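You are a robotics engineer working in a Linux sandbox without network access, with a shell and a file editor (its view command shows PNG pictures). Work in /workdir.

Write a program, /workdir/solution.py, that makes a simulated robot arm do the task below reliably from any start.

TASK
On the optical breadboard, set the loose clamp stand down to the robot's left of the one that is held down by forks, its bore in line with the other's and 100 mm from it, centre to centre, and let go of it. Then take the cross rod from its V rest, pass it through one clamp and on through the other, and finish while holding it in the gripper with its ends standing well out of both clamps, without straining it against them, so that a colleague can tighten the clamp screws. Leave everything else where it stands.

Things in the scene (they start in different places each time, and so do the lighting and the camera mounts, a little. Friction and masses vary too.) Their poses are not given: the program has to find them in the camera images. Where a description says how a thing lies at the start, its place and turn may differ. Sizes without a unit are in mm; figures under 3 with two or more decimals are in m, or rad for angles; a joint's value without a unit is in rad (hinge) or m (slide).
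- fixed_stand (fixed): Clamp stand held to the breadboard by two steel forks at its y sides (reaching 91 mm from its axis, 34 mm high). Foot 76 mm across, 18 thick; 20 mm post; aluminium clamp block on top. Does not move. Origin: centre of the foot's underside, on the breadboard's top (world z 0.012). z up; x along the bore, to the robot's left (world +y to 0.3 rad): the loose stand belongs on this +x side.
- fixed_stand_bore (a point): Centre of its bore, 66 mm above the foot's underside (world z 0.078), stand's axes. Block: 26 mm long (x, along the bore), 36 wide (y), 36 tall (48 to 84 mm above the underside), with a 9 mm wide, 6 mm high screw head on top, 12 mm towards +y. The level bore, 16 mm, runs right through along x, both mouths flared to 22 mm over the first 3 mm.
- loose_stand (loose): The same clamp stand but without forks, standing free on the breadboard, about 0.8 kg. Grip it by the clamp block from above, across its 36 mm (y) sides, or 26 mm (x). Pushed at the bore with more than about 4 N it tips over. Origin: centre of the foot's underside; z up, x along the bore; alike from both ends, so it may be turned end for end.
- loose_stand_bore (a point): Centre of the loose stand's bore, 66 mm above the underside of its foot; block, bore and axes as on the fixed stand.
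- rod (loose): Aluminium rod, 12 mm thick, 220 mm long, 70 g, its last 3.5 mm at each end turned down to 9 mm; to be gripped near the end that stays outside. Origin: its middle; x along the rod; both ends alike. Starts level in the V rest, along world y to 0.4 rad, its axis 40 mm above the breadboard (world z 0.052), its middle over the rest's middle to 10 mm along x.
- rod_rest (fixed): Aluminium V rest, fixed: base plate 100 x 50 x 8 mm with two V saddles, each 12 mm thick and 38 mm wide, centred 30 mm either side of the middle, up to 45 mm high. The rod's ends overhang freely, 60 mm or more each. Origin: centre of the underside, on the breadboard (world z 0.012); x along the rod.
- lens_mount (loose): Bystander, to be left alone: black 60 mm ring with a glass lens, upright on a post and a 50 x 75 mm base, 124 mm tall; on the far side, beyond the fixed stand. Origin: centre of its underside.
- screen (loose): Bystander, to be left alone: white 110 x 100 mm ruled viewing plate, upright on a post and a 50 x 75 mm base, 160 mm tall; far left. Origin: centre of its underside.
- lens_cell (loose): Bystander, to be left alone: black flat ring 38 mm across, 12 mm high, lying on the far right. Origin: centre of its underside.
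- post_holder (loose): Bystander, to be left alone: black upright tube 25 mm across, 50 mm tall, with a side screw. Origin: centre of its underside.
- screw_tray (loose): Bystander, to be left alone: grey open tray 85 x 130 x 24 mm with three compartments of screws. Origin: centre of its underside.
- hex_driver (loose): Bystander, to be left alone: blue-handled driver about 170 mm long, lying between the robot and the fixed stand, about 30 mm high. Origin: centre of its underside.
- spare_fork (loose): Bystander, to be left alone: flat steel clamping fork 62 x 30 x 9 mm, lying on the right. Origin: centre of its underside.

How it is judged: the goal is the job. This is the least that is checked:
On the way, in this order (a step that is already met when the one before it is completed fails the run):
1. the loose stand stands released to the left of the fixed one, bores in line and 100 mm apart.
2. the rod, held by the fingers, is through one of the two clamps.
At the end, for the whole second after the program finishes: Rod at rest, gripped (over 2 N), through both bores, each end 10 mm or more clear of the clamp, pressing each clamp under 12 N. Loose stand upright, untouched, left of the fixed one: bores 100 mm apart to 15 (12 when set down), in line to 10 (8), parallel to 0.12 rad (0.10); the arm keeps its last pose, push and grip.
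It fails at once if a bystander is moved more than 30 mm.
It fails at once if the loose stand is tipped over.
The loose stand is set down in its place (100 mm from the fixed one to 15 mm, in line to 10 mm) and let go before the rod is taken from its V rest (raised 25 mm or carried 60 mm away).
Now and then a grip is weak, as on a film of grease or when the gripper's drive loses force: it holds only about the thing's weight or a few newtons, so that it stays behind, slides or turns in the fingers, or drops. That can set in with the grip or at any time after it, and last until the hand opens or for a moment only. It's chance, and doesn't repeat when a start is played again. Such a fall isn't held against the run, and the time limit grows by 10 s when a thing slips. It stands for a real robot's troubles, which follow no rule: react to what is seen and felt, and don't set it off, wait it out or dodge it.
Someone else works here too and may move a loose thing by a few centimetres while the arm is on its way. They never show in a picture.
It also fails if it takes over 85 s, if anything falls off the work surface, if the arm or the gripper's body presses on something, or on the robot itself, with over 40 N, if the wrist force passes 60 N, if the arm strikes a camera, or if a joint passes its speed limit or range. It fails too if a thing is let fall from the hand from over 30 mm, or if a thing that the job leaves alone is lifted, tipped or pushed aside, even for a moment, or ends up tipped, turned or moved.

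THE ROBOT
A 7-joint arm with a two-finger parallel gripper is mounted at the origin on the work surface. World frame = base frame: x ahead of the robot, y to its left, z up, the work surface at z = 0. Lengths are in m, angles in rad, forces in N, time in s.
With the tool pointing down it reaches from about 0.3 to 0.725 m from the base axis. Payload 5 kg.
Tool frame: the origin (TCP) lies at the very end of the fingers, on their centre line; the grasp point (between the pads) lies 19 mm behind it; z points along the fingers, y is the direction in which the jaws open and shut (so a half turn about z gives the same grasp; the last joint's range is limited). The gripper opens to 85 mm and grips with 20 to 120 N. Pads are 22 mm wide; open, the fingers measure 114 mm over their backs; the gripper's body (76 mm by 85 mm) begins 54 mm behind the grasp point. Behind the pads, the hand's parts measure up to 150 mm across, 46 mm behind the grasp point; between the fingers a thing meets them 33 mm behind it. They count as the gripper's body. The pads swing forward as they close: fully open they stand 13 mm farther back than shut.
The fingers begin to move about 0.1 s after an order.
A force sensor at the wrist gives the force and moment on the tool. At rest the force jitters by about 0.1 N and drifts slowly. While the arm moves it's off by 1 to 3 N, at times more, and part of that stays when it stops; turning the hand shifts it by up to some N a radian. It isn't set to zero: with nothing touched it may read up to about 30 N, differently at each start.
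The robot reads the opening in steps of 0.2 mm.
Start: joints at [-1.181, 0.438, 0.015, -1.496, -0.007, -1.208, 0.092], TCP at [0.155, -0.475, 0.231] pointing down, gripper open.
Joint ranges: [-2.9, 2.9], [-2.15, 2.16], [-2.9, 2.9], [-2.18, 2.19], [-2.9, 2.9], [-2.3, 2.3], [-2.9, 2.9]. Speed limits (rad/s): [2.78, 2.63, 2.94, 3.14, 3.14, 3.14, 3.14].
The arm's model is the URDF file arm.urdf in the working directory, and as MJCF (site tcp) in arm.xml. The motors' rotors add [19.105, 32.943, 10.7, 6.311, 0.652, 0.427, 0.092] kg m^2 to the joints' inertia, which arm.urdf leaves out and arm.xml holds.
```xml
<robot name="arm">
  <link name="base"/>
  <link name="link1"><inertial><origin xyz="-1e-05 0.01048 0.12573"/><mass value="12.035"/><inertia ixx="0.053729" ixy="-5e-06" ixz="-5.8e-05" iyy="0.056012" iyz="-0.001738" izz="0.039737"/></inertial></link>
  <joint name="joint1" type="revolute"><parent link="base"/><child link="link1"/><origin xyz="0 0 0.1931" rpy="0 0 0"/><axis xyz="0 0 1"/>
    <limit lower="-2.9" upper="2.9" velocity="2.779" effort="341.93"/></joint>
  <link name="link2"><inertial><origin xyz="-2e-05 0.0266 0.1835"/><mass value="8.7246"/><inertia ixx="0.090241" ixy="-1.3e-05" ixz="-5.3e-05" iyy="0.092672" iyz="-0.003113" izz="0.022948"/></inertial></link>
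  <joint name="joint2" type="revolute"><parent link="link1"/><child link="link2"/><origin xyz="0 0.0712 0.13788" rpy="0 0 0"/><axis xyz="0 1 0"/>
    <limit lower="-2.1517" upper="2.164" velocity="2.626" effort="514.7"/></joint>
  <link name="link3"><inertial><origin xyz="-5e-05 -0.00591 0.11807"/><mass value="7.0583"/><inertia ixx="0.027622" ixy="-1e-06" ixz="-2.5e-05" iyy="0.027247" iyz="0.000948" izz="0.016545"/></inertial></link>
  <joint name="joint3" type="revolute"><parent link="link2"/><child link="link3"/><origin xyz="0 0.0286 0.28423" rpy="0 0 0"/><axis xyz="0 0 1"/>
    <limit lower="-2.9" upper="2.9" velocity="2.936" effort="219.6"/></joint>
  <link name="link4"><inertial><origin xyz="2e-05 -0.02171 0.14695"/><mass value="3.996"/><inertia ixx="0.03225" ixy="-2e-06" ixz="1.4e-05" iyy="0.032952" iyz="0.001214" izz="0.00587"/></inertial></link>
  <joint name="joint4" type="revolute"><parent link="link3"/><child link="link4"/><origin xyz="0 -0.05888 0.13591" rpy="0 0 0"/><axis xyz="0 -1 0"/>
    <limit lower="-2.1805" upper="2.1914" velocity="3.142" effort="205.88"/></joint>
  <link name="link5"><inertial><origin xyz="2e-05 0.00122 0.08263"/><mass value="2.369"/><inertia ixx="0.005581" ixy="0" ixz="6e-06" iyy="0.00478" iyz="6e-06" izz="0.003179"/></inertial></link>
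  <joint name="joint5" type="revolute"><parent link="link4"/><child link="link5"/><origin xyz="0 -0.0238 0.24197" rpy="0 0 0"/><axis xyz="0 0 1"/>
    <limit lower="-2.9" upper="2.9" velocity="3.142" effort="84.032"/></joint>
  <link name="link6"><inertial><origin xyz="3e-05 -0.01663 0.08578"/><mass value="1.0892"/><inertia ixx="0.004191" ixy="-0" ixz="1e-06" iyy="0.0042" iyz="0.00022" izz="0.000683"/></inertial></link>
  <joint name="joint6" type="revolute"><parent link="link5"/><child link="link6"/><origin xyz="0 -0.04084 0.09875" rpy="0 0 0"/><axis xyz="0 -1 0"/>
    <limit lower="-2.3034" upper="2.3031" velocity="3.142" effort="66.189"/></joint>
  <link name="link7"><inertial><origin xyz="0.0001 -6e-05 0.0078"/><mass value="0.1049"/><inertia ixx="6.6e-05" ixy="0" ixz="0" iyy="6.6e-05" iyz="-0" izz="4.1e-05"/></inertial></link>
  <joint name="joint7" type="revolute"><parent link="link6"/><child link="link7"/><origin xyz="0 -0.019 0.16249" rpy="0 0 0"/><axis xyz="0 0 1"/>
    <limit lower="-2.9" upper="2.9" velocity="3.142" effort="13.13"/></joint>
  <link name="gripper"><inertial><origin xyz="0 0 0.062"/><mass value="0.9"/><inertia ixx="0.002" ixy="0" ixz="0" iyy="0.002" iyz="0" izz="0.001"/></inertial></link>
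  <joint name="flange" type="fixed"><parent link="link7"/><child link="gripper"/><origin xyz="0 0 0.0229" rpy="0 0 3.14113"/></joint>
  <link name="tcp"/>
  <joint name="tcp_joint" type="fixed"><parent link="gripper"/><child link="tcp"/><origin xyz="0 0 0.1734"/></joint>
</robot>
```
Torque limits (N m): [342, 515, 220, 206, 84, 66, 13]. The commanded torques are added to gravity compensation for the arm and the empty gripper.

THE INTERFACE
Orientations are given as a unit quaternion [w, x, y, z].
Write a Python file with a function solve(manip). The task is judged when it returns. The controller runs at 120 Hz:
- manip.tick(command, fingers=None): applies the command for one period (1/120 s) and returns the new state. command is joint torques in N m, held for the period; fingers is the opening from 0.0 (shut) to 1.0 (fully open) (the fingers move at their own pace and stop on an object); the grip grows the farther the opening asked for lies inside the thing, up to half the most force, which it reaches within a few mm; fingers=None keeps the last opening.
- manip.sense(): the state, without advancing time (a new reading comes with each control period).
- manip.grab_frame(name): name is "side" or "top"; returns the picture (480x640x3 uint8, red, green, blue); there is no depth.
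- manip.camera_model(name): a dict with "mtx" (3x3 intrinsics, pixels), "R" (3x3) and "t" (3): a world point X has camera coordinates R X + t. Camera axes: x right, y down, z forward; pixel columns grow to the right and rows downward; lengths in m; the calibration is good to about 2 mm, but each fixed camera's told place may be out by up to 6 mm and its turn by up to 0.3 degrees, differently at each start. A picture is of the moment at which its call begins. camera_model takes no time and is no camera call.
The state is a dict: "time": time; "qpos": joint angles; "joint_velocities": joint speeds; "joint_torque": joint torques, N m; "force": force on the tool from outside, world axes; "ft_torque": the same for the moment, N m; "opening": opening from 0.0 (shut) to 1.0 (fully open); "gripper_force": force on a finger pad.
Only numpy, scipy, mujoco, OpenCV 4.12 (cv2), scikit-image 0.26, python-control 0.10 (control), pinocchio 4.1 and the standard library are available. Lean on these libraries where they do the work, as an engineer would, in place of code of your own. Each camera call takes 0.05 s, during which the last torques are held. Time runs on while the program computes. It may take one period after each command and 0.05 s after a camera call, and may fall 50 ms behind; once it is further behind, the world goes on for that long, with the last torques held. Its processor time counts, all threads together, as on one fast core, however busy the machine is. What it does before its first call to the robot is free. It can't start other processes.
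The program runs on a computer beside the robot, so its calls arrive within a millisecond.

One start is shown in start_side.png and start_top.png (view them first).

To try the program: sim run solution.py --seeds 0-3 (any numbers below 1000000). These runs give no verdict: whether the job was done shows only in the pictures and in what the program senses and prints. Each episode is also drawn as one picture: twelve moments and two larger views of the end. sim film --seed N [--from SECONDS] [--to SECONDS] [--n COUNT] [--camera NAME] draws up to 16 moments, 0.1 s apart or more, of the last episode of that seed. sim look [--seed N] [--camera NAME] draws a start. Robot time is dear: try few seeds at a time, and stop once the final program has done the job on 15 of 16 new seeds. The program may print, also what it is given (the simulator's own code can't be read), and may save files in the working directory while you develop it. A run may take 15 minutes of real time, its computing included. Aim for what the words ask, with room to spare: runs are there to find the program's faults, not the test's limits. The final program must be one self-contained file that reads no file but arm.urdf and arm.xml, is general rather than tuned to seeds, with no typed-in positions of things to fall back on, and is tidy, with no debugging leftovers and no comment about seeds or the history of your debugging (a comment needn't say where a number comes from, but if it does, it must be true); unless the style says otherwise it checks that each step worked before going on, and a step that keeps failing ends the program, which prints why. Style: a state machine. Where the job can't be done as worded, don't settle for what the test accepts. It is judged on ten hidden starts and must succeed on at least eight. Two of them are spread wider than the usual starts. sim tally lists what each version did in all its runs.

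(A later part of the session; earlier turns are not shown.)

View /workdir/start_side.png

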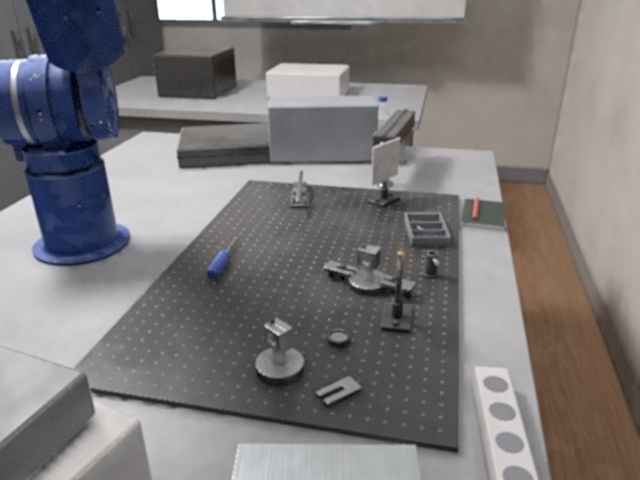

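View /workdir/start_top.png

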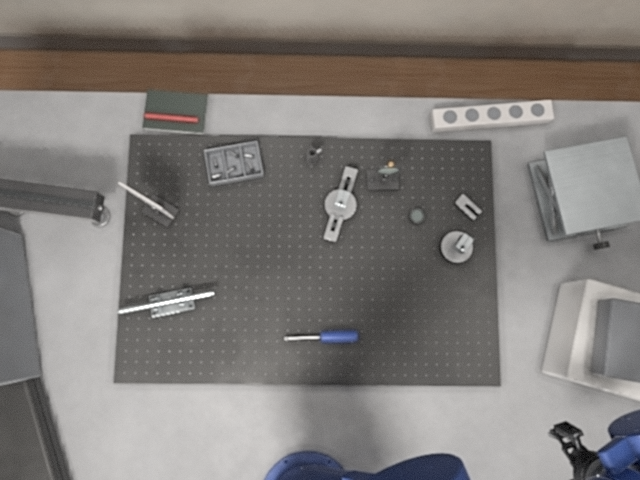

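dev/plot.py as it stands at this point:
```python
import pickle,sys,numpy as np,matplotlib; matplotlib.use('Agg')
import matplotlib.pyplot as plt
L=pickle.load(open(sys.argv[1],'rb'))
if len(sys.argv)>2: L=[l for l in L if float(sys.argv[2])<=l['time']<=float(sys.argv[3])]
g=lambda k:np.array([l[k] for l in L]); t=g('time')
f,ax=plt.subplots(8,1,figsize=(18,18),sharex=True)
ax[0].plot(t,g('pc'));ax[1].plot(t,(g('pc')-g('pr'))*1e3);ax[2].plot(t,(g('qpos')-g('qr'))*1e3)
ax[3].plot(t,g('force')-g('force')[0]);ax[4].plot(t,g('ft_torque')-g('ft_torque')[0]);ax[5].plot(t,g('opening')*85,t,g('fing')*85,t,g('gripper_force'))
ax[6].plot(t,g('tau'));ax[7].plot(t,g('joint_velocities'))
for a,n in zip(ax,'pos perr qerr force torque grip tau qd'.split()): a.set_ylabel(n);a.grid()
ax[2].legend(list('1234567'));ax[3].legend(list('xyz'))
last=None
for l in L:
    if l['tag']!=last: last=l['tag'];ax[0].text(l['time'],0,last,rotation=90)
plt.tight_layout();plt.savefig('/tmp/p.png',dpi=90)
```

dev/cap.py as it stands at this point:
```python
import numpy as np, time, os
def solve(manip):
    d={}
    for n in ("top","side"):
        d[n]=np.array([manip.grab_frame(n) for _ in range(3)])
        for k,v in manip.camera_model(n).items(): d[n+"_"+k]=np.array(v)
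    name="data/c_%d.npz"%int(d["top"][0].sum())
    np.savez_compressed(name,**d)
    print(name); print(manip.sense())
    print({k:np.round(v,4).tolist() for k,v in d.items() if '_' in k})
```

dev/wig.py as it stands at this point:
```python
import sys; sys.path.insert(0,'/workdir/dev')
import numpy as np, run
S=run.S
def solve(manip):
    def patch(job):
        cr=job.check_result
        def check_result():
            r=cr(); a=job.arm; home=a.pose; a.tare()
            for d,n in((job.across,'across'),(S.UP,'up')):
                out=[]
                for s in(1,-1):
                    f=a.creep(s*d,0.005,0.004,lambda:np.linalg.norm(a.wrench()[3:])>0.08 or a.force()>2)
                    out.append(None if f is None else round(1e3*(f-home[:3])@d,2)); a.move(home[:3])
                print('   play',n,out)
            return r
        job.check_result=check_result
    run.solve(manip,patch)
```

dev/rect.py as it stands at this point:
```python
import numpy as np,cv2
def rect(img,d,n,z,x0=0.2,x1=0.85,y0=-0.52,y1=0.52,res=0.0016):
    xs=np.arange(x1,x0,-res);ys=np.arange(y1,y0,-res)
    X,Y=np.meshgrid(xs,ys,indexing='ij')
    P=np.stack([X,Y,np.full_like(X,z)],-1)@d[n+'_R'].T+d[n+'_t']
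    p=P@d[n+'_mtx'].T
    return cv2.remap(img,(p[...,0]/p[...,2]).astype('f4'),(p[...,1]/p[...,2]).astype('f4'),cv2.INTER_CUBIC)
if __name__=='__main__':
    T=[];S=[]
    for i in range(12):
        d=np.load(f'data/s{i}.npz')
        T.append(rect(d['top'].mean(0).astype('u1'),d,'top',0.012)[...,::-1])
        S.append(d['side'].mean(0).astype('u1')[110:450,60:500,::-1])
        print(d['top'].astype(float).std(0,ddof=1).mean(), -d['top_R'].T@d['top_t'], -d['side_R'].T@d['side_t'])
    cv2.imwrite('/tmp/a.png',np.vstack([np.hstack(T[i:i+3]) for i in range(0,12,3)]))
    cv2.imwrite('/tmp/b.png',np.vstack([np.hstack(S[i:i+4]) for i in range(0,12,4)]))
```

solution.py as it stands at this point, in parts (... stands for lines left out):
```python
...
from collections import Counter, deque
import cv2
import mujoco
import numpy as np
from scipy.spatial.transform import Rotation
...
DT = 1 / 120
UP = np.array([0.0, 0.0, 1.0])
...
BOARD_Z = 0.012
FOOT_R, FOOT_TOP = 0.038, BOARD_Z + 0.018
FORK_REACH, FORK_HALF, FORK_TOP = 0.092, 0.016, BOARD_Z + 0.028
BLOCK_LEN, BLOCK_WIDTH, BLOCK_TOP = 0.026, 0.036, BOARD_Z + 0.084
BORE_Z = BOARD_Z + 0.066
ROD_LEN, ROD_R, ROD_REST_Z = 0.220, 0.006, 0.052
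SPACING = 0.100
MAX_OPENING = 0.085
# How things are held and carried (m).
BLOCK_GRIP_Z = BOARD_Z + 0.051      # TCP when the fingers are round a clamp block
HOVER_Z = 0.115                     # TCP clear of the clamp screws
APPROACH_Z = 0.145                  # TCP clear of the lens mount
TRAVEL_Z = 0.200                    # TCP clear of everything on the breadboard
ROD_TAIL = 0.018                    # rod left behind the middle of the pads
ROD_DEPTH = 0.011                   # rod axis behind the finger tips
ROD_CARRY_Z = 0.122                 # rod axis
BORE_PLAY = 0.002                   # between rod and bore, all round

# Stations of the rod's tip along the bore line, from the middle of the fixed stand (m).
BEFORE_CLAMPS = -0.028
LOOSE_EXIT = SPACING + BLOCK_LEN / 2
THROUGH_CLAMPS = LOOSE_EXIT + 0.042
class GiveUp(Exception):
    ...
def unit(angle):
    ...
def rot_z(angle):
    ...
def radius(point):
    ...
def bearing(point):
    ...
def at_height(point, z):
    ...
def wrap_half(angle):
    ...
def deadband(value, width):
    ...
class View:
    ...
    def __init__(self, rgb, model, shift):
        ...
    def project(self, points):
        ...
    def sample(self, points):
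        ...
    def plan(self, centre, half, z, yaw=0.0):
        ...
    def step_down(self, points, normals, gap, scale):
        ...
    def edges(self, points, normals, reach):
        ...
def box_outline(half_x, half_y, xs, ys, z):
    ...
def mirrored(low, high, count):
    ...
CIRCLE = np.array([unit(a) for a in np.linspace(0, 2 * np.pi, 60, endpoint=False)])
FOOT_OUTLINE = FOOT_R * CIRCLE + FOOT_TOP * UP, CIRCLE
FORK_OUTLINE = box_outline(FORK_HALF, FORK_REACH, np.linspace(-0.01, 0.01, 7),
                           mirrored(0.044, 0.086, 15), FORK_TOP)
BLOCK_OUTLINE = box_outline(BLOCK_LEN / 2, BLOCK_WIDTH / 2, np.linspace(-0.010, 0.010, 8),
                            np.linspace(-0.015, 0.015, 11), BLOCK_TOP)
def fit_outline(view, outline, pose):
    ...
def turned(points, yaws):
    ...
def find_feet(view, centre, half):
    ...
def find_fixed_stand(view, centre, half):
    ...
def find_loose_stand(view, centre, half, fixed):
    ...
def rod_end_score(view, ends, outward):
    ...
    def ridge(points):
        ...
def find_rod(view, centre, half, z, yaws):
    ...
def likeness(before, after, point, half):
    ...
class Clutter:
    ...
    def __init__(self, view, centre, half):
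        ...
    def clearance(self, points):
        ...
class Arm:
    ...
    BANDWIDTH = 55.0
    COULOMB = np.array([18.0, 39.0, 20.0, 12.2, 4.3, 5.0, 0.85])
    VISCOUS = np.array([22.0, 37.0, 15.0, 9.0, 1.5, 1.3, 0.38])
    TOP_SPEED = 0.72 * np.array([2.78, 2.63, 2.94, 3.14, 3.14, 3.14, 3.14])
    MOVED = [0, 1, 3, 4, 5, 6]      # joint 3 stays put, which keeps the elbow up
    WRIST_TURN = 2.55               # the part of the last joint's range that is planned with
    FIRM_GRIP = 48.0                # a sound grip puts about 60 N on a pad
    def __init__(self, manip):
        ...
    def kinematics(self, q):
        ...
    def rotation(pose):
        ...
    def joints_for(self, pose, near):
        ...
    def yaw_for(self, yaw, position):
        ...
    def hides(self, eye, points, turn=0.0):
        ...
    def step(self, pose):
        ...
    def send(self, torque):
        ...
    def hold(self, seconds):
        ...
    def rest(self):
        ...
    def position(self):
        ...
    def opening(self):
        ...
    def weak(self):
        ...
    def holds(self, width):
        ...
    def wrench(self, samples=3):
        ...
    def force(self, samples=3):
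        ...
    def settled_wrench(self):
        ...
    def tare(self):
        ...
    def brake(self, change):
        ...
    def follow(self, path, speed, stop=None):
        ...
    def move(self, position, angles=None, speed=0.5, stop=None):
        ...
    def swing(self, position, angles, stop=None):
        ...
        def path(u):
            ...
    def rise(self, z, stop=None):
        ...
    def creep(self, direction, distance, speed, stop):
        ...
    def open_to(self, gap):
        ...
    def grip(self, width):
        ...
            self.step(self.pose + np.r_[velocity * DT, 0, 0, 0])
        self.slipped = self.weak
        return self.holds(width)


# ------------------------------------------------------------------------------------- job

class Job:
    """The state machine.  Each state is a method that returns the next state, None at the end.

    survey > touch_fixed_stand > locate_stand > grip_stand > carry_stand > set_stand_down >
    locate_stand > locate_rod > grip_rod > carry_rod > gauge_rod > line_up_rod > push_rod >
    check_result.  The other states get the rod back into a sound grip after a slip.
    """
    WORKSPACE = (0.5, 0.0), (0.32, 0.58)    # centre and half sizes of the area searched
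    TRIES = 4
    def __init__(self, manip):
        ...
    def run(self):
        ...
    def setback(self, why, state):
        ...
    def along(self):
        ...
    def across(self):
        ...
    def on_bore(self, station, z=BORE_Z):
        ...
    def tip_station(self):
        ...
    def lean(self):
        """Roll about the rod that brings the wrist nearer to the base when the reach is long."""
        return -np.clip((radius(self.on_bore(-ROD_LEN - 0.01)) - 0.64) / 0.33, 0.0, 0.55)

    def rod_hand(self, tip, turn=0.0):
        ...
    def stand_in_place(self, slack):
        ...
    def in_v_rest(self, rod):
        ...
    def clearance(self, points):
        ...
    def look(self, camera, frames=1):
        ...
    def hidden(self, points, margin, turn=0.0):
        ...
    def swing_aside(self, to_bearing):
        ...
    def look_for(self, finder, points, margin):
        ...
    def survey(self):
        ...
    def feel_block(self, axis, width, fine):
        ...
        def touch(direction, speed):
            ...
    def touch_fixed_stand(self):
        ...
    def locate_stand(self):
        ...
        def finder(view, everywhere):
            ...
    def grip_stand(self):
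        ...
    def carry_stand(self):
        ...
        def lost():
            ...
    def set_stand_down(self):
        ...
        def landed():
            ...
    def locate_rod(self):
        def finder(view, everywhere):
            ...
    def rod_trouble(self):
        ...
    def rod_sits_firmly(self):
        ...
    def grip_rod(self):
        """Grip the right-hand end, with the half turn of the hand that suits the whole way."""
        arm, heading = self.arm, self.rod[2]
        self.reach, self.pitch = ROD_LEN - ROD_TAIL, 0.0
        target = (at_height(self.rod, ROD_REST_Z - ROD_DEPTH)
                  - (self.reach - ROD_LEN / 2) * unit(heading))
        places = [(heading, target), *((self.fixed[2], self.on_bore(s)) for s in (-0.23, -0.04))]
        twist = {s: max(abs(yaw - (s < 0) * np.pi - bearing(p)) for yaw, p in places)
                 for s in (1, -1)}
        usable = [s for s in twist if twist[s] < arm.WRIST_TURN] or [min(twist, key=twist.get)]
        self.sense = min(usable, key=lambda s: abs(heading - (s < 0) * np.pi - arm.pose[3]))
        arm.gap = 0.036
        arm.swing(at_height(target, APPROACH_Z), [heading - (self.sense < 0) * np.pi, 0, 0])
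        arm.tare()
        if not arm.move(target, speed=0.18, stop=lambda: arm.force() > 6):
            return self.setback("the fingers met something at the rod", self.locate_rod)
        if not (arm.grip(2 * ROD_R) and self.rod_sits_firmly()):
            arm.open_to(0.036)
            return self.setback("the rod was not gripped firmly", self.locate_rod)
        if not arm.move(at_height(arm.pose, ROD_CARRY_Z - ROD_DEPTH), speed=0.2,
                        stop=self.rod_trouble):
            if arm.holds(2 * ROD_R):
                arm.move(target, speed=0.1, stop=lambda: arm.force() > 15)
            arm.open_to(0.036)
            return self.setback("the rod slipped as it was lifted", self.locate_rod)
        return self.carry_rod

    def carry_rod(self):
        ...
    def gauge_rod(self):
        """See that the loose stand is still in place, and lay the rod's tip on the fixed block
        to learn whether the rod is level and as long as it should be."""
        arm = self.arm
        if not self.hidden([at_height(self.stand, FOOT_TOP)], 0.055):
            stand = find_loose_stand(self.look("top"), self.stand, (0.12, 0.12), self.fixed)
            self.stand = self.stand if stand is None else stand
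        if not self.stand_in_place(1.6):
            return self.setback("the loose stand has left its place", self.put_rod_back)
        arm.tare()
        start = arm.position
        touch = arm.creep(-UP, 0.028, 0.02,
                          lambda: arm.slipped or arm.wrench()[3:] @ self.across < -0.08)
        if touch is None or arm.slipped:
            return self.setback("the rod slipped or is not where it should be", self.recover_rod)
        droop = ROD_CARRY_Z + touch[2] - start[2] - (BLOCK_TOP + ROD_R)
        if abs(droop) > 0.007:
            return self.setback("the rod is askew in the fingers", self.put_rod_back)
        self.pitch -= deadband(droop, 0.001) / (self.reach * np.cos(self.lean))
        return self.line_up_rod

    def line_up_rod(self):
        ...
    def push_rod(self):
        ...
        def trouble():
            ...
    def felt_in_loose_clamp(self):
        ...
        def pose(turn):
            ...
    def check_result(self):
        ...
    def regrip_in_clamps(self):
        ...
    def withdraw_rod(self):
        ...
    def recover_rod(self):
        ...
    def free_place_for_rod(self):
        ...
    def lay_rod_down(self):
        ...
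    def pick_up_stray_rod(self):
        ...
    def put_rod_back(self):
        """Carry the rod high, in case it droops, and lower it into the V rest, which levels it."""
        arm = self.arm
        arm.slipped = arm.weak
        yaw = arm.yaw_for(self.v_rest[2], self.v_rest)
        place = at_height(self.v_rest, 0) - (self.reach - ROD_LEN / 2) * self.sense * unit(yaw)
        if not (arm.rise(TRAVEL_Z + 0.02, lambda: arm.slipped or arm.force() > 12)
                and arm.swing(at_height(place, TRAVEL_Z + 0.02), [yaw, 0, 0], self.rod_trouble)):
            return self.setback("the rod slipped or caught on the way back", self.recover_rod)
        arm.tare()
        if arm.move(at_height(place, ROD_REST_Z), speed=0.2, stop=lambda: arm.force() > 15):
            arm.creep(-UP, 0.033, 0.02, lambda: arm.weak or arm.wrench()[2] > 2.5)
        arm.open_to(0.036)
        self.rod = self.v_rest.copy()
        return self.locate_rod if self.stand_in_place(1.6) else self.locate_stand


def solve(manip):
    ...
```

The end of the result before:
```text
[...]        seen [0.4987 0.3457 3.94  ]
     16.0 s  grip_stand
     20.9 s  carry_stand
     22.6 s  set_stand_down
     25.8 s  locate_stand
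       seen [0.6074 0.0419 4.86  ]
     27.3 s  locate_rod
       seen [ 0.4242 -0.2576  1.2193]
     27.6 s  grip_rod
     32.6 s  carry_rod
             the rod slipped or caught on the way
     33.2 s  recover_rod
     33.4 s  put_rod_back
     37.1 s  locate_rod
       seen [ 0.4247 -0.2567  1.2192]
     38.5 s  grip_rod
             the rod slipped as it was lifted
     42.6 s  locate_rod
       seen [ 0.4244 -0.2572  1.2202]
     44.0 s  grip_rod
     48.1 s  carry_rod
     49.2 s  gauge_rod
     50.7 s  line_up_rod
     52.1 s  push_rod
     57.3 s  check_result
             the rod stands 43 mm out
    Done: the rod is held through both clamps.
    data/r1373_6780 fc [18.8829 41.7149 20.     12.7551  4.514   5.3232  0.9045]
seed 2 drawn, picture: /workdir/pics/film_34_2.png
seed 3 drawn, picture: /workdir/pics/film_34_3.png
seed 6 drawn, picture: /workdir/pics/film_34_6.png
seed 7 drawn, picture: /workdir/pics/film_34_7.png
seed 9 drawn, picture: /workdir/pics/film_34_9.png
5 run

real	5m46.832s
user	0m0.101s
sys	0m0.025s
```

```bash
cd /workdir; sim film --seed 2 --from 31 --to 38 --n 12 --camera side; python dev/plot.py data/r1373_6780.pkl 30 44
```

View /workdir/pics/film_34_2.png

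View /tmp/p.png

```text
picture: /workdir/pics/part_1_2.png
```

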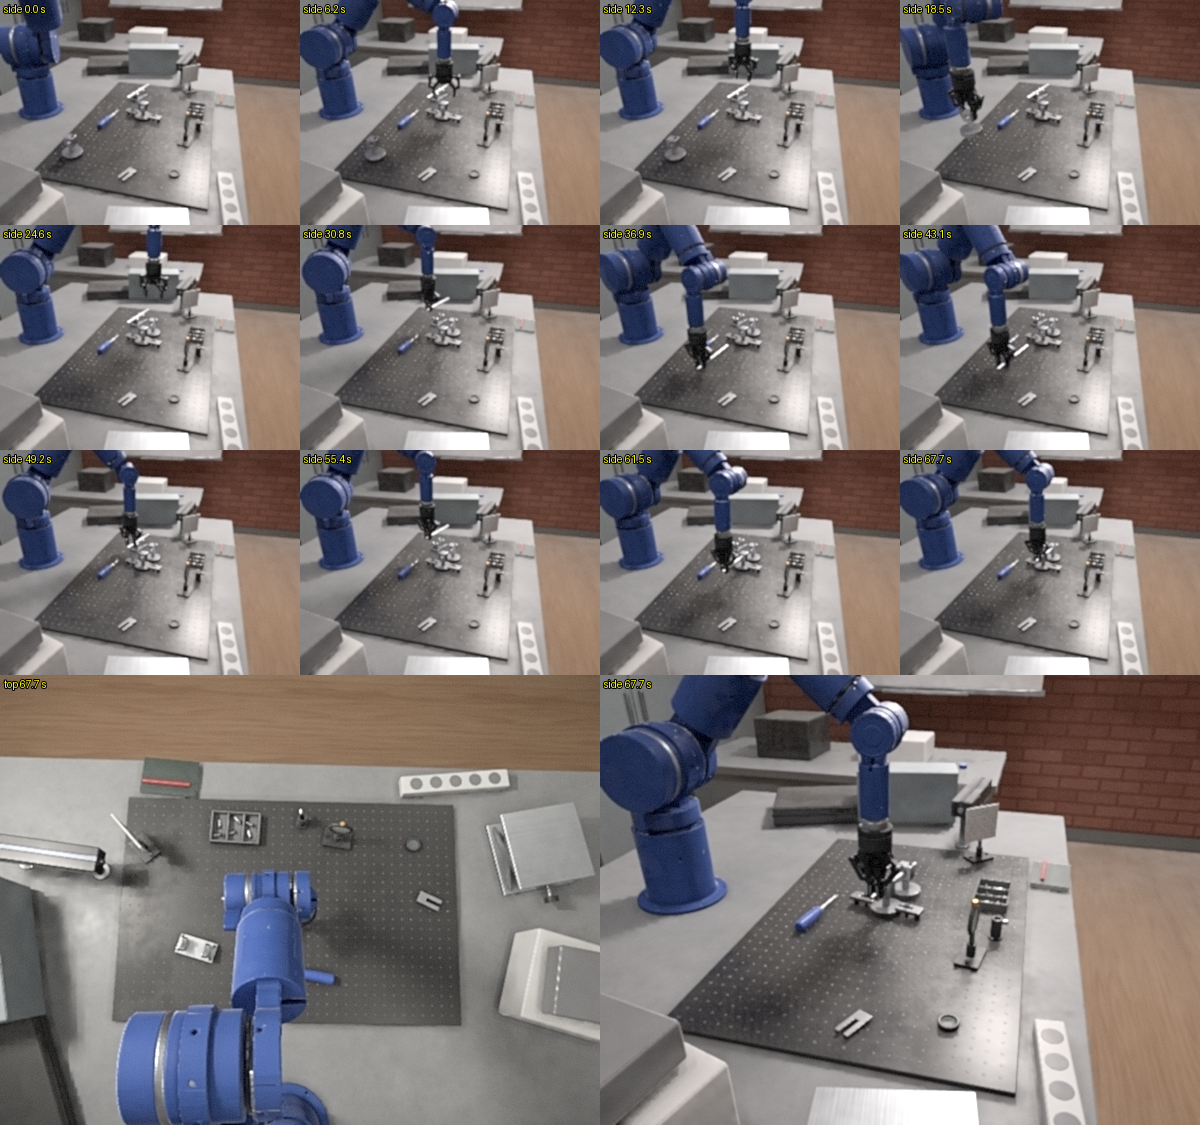

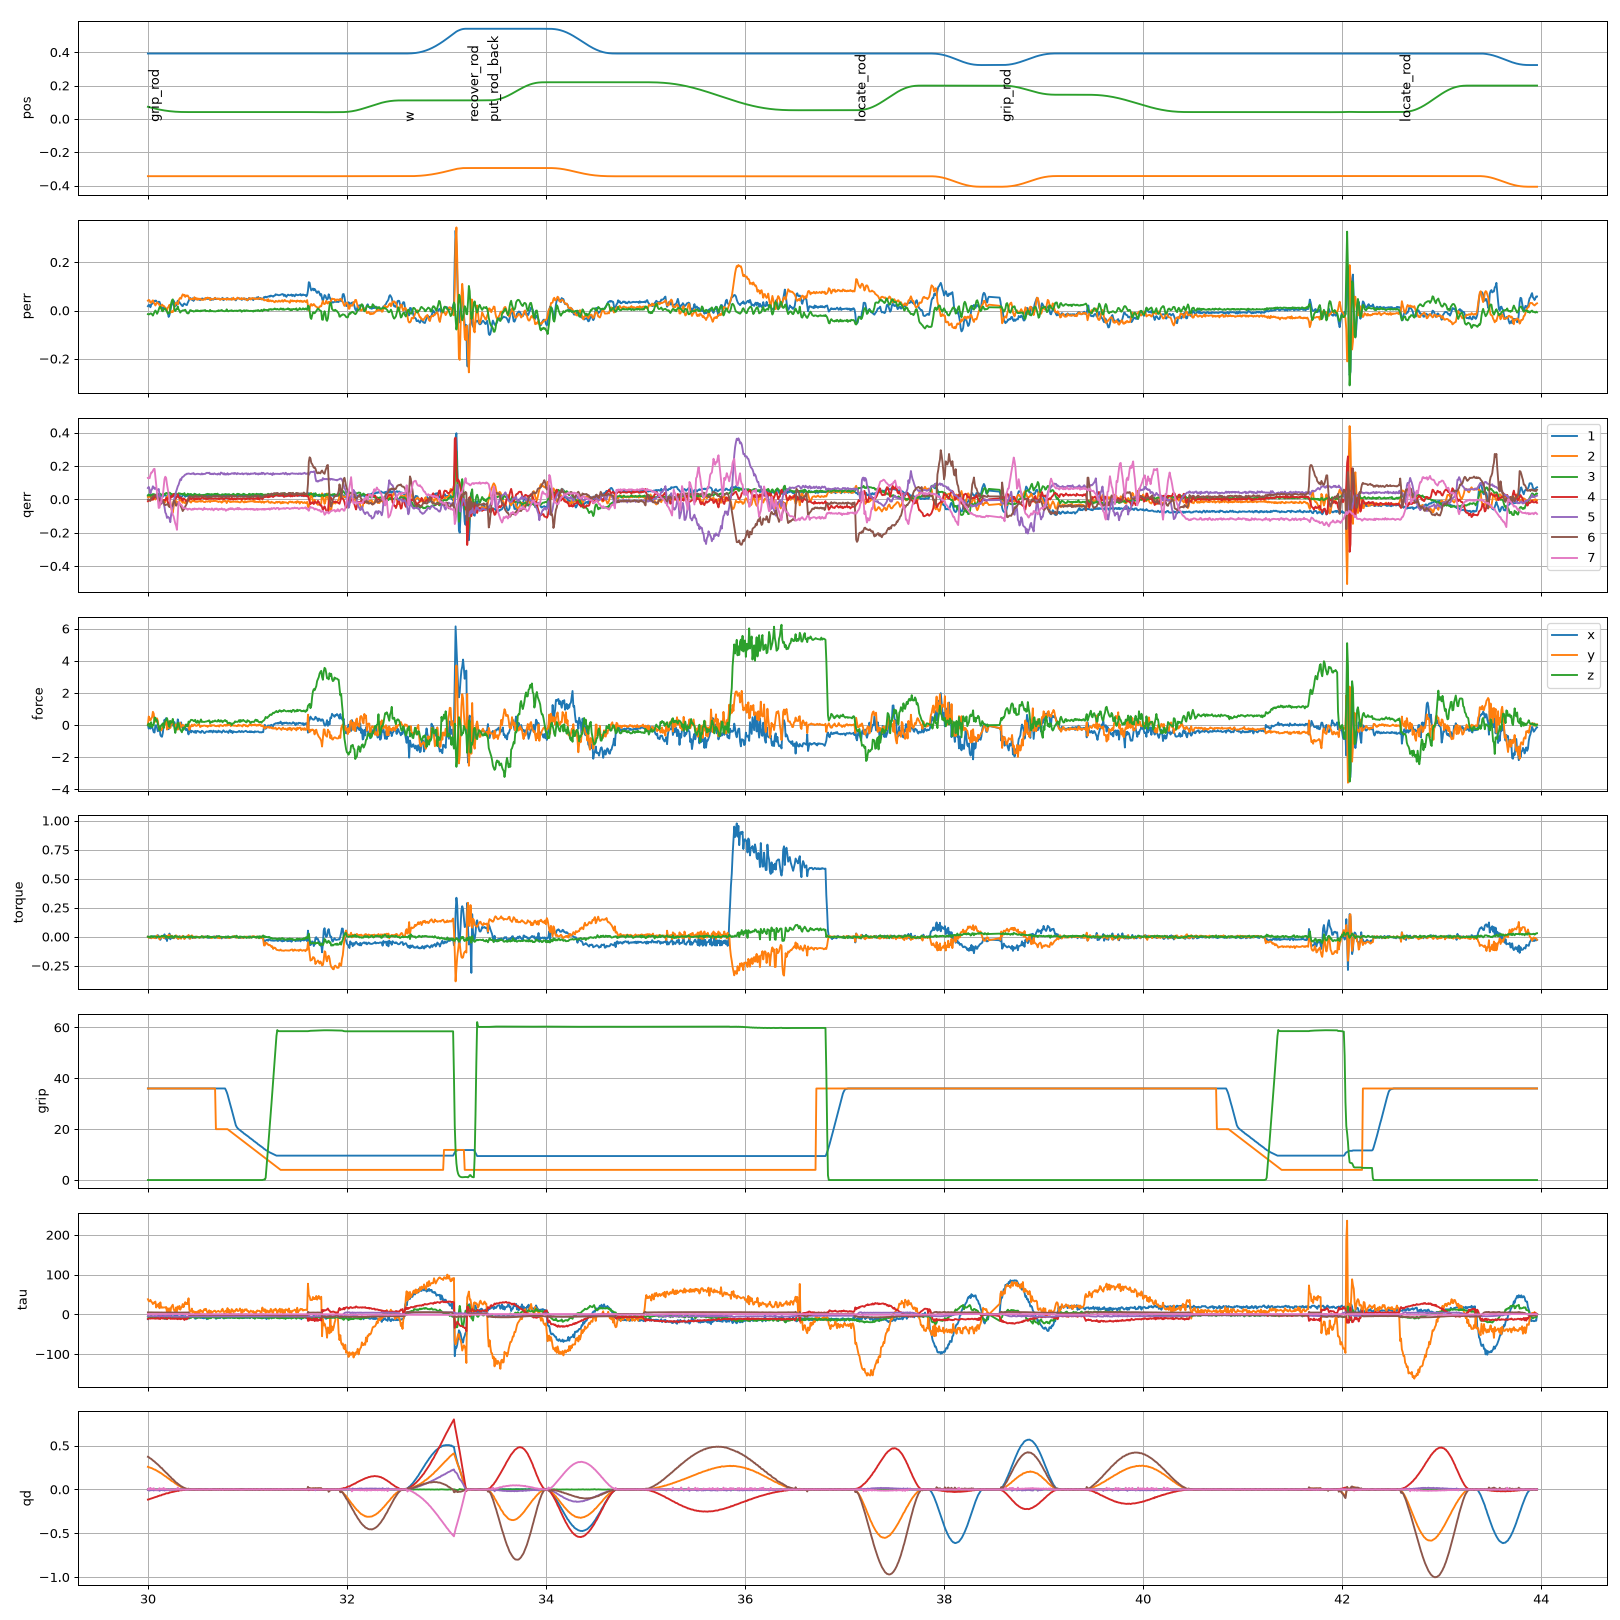

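```bash
cd /workdir; python - <<'E'
s=open('solution.py').read()
def rep(a,b,n=1):
    global s
    assert s.count(a)==n,a
    s=s.replace(a,b)
rep("ROD_CARRY_Z = 0.122","ROD_CARRY_Z = 0.127")
rep("arm.creep(-UP, 0.028, 0.02,","arm.creep(-UP, ROD_CARRY_Z - BLOCK_TOP - ROD_R + 0.008, 0.02,")
rep('''        """Roll about the rod that brings the wrist nearer to the base when the reach is long."""
        return -np.clip((radius(self.on_bore(-ROD_LEN - 0.01)) - 0.64) / 0.33, 0.0, 0.55)
''','''        """The hand's roll for the whole way along the bore line."""
        return lean_for([self.on_bore(station) for station in np.linspace(-0.23, -0.04, 5)])
''')
rep('''class Job:''','''def lean_for(places):
    """Roll about a rod that points to the left, keeping the wrist within reach at the places."""
    radii = [radius(place) for place in places]
    return (np.clip((0.385 - min(radii)) / 0.33, 0.0, 0.35)
            - np.clip((max(radii) - 0.64) / 0.33, 0.0, 0.55))


class Job:''')
rep('''        target = (at_height(self.rod, ROD_REST_Z - ROD_DEPTH)
                  - (self.reach - ROD_LEN / 2) * unit(heading))
        places = [(heading, target), *(''','''        end = at_height(self.rod, ROD_REST_Z) - (self.reach - ROD_LEN / 2) * unit(heading)
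        places = [(heading, end), *(''')
rep('''        arm.swing(at_height(target, APPROACH_Z), [heading - (self.sense < 0) * np.pi, 0, 0])
''','''        angles = [heading - (self.sense < 0) * np.pi, self.sense * lean_for([end]), 0]
        target = end + ROD_DEPTH * arm.rotation(np.r_[end, angles])[:, 2]
        arm.swing(at_height(target, APPROACH_Z), angles)
''')
rep('''        if not (arm.rise(TRAVEL_Z + 0.02, lambda: arm.slipped or arm.force() > 12)
                and arm.swing(at_height(place, TRAVEL_Z + 0.02), [yaw, 0, 0], self.rod_trouble)):''','''        angles = [yaw, np.sign(np.sin(yaw)) * lean_for([place]), 0]
        if not (arm.rise(TRAVEL_Z + 0.02, lambda: arm.slipped or arm.force() > 12)
                and arm.swing(at_height(place, TRAVEL_Z + 0.02), angles, self.rod_trouble)):''')
open('solution.py','w').write(s)
E
sed -i 's/^    print(name).*/    print(name)/; /print({k/d' dev/cap.py
sim run dev/cap.py --seeds 100-129 | grep -c npz
cat > dev/vt2.py <<'E'
import sys,time,glob; sys.path.insert(0,'/workdir');sys.path.insert(0,'/workdir/dev')
from solution import *
from rect import rect
np.set_printoptions(precision=3,suppress=True,linewidth=200)
T=[]
for f in sorted(glob.glob('data/c_*.npz')):
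    d=np.load(f)
    v=View(d['top'].astype('f4').mean(0),dict(mtx=d['top_mtx'],R=d['top_R'],t=d['top_t']),np.zeros(3))
    F=find_fixed_stand(v,*Job.WORKSPACE);L=find_loose_stand(v,*Job.WORKSPACE,F)
    R=find_rod(v,Job.WORKSPACE[0],(.62,.4),ROD_REST_Z,np.pi/2+np.arange(-.8,.81,.04))
    R2=find_rod(v,Job.WORKSPACE[0],(.6,.6),ROD_REST_Z,np.arange(0,np.pi,.04))
    print(F,L,R,(R2-R)*1e3 if R is not None and R2 is not None else None)
    im=cv2.resize(d['top'][0][...,::-1],None,fx=2,fy=2)
    def ln(a,b,c): cv2.line(im,*[tuple((v.project(p)*2+.5).round().astype(int).tolist()) for p in(a,b)],c,1)
    ln(at_height(F,BORE_Z)-.25*unit(F[2]),at_height(F,BORE_Z)+.16*unit(F[2]),(0,255,0))
    if L is not None: ln(at_height(L,BLOCK_TOP),at_height(L,BLOCK_TOP)+.05*unit(L[2]+np.pi/2),(0,0,255))
    if R is not None: ln(at_height(R,.052)-.11*unit(R[2]),at_height(R,.052)+.11*unit(R[2]),(0,0,255))
    T.append(cv2.resize(im[220:800,160:1080],None,fx=.43,fy=.43,interpolation=cv2.INTER_AREA))
cv2.imwrite('/tmp/a.png',np.vstack([np.hstack(T[i:i+5]) for i in range(0,30,5)]))
E
python dev/vt2.py
```

View /tmp/a.png

```text
30
[ 0.639 -0.108  1.546] [0.586 0.172 3.9  ] [ 0.396 -0.31   1.223] [  304.681  -235.636 -1027.548]
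[ 0.658 -0.033  1.396] [0.378 0.311 3.66 ] [ 0.385 -0.037  1.432] [-0.114 -0.31  -0.892]
[0.507 0.09  1.451] [ 0.595 -0.319  3.76 ] [ 0.387 -0.056  1.829] [ -419.707   605.484 -1772.393]
[ 0.579 -0.039  1.859] [0.476 0.242 1.68 ] [ 0.531 -0.326  1.252] [ 0.041  0.075 -0.031]
[0.629 0.08  1.763] [ 0.532 -0.18   2.08 ] [0.389 0.263 1.312] [0.094 0.347 0.06 ]
[0.531 0.076 1.398] [ 0.442 -0.187  4.36 ] [0.537 0.293 1.811] [ 0.022 -0.126 -0.18 ]
[ 0.622 -0.049  1.481] [ 0.401 -0.361  2.62 ] None None
[ 0.636 -0.001  1.574] [ 0.546 -0.295  1.26 ] [0.472 0.356 1.752] [-0.003  0.053 -0.051]
[ 0.618 -0.077  1.349] [0.542 0.283 3.5  ] [ 0.56  -0.314  1.601] [ 0.    -0.027  0.024]
[ 0.641 -0.119  1.695] [0.335 0.287 4.4  ] [ 0.359 -0.305  1.177] [-0.218 -0.427 -0.693]
[0.592 0.071 1.576] [0.488 0.274 1.54 ] None None
[ 0.544 -0.089  1.297] [0.48  0.302 2.62 ] [ 0.374 -0.265  1.402] [-0.023 -0.127  0.044]
[0.466 0.04  1.815] [0.406 0.319 1.22 ] [ 0.401 -0.221  1.309] [-0.114 -0.125 -0.621]
[0.596 0.094 1.286] [0.392 0.342 0.44 ] [ 0.428 -0.263  1.824] [ 0.009 -0.082  0.627]
[0.626 0.049 1.718] [0.344 0.374 3.14 ] [ 0.431 -0.042  1.75 ] [-0.187  0.285 -1.629]
[ 0.563 -0.008  1.635] [ 0.389 -0.201  0.78 ] [0.486 0.324 1.656] [-0.05   0.472  0.096]
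[0.665 0.029 1.711] [ 0.516 -0.352  4.44 ] [0.434 0.262 1.341] [-0.034 -0.123  0.145]
[ 0.473 -0.054  1.81 ] [ 0.528 -0.28   5.86 ] [0.405 0.342 1.944] [-0.014  0.078  0.294]
[ 0.499 -0.075  1.839] [ 0.452 -0.345  4.88 ] [0.462 0.238 1.31 ] [0.04  0.107 0.132]
[ 0.487 -0.018  1.788] [0.579 0.16  3.72 ] [ 0.37  -0.219  1.765] [-0.016  0.338 -0.05 ]
[0.585 0.05  1.357] [0.529 0.246 0.   ] [ 0.546 -0.236  1.879] [-0.042 -0.203 -1.137]
[ 0.686 -0.076  1.38 ] [ 0.497 -0.294  3.26 ] [0.361 0.026 1.722] [  339.831  -568.84  -1522.678]
[ 0.578 -0.013  1.516] [0.361 0.234 1.52 ] [ 0.326 -0.347  1.45 ] [ -402.23    880.474 -1397.199]
[0.512 0.003 1.617] [ 0.419 -0.28   3.74 ] [0.558 0.288 1.705] [-0.005  0.026 -0.23 ]
[0.635 0.028 1.627] [ 0.358 -0.272  4.42 ] [0.472 0.192 1.716] [ 0.001 -0.065 -0.051]
[0.483 0.076 1.472] [0.325 0.303 3.58 ] [ 0.357 -0.393  1.584] [ 0.006 -0.345 -0.045]
[ 0.611 -0.096  1.662] [0.397 0.304 4.08 ] [ 0.331 -0.355  1.738] [ -364.006   893.505 -1692.153]
[0.489 0.049 1.663] [0.561 0.315 3.3  ] [ 0.437 -0.331  1.546] [-0.002  0.012  0.013]
[ 0.597 -0.045  1.387] [ 0.544 -0.233  0.   ] [0.498 0.309 1.369] [0.037 0.198 0.045]
[ 0.544 -0.033  1.482] [ 0.514 -0.245  0.84 ] [0.471 0.287 1.614] [ -508.633   253.612 -1507.798]
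```

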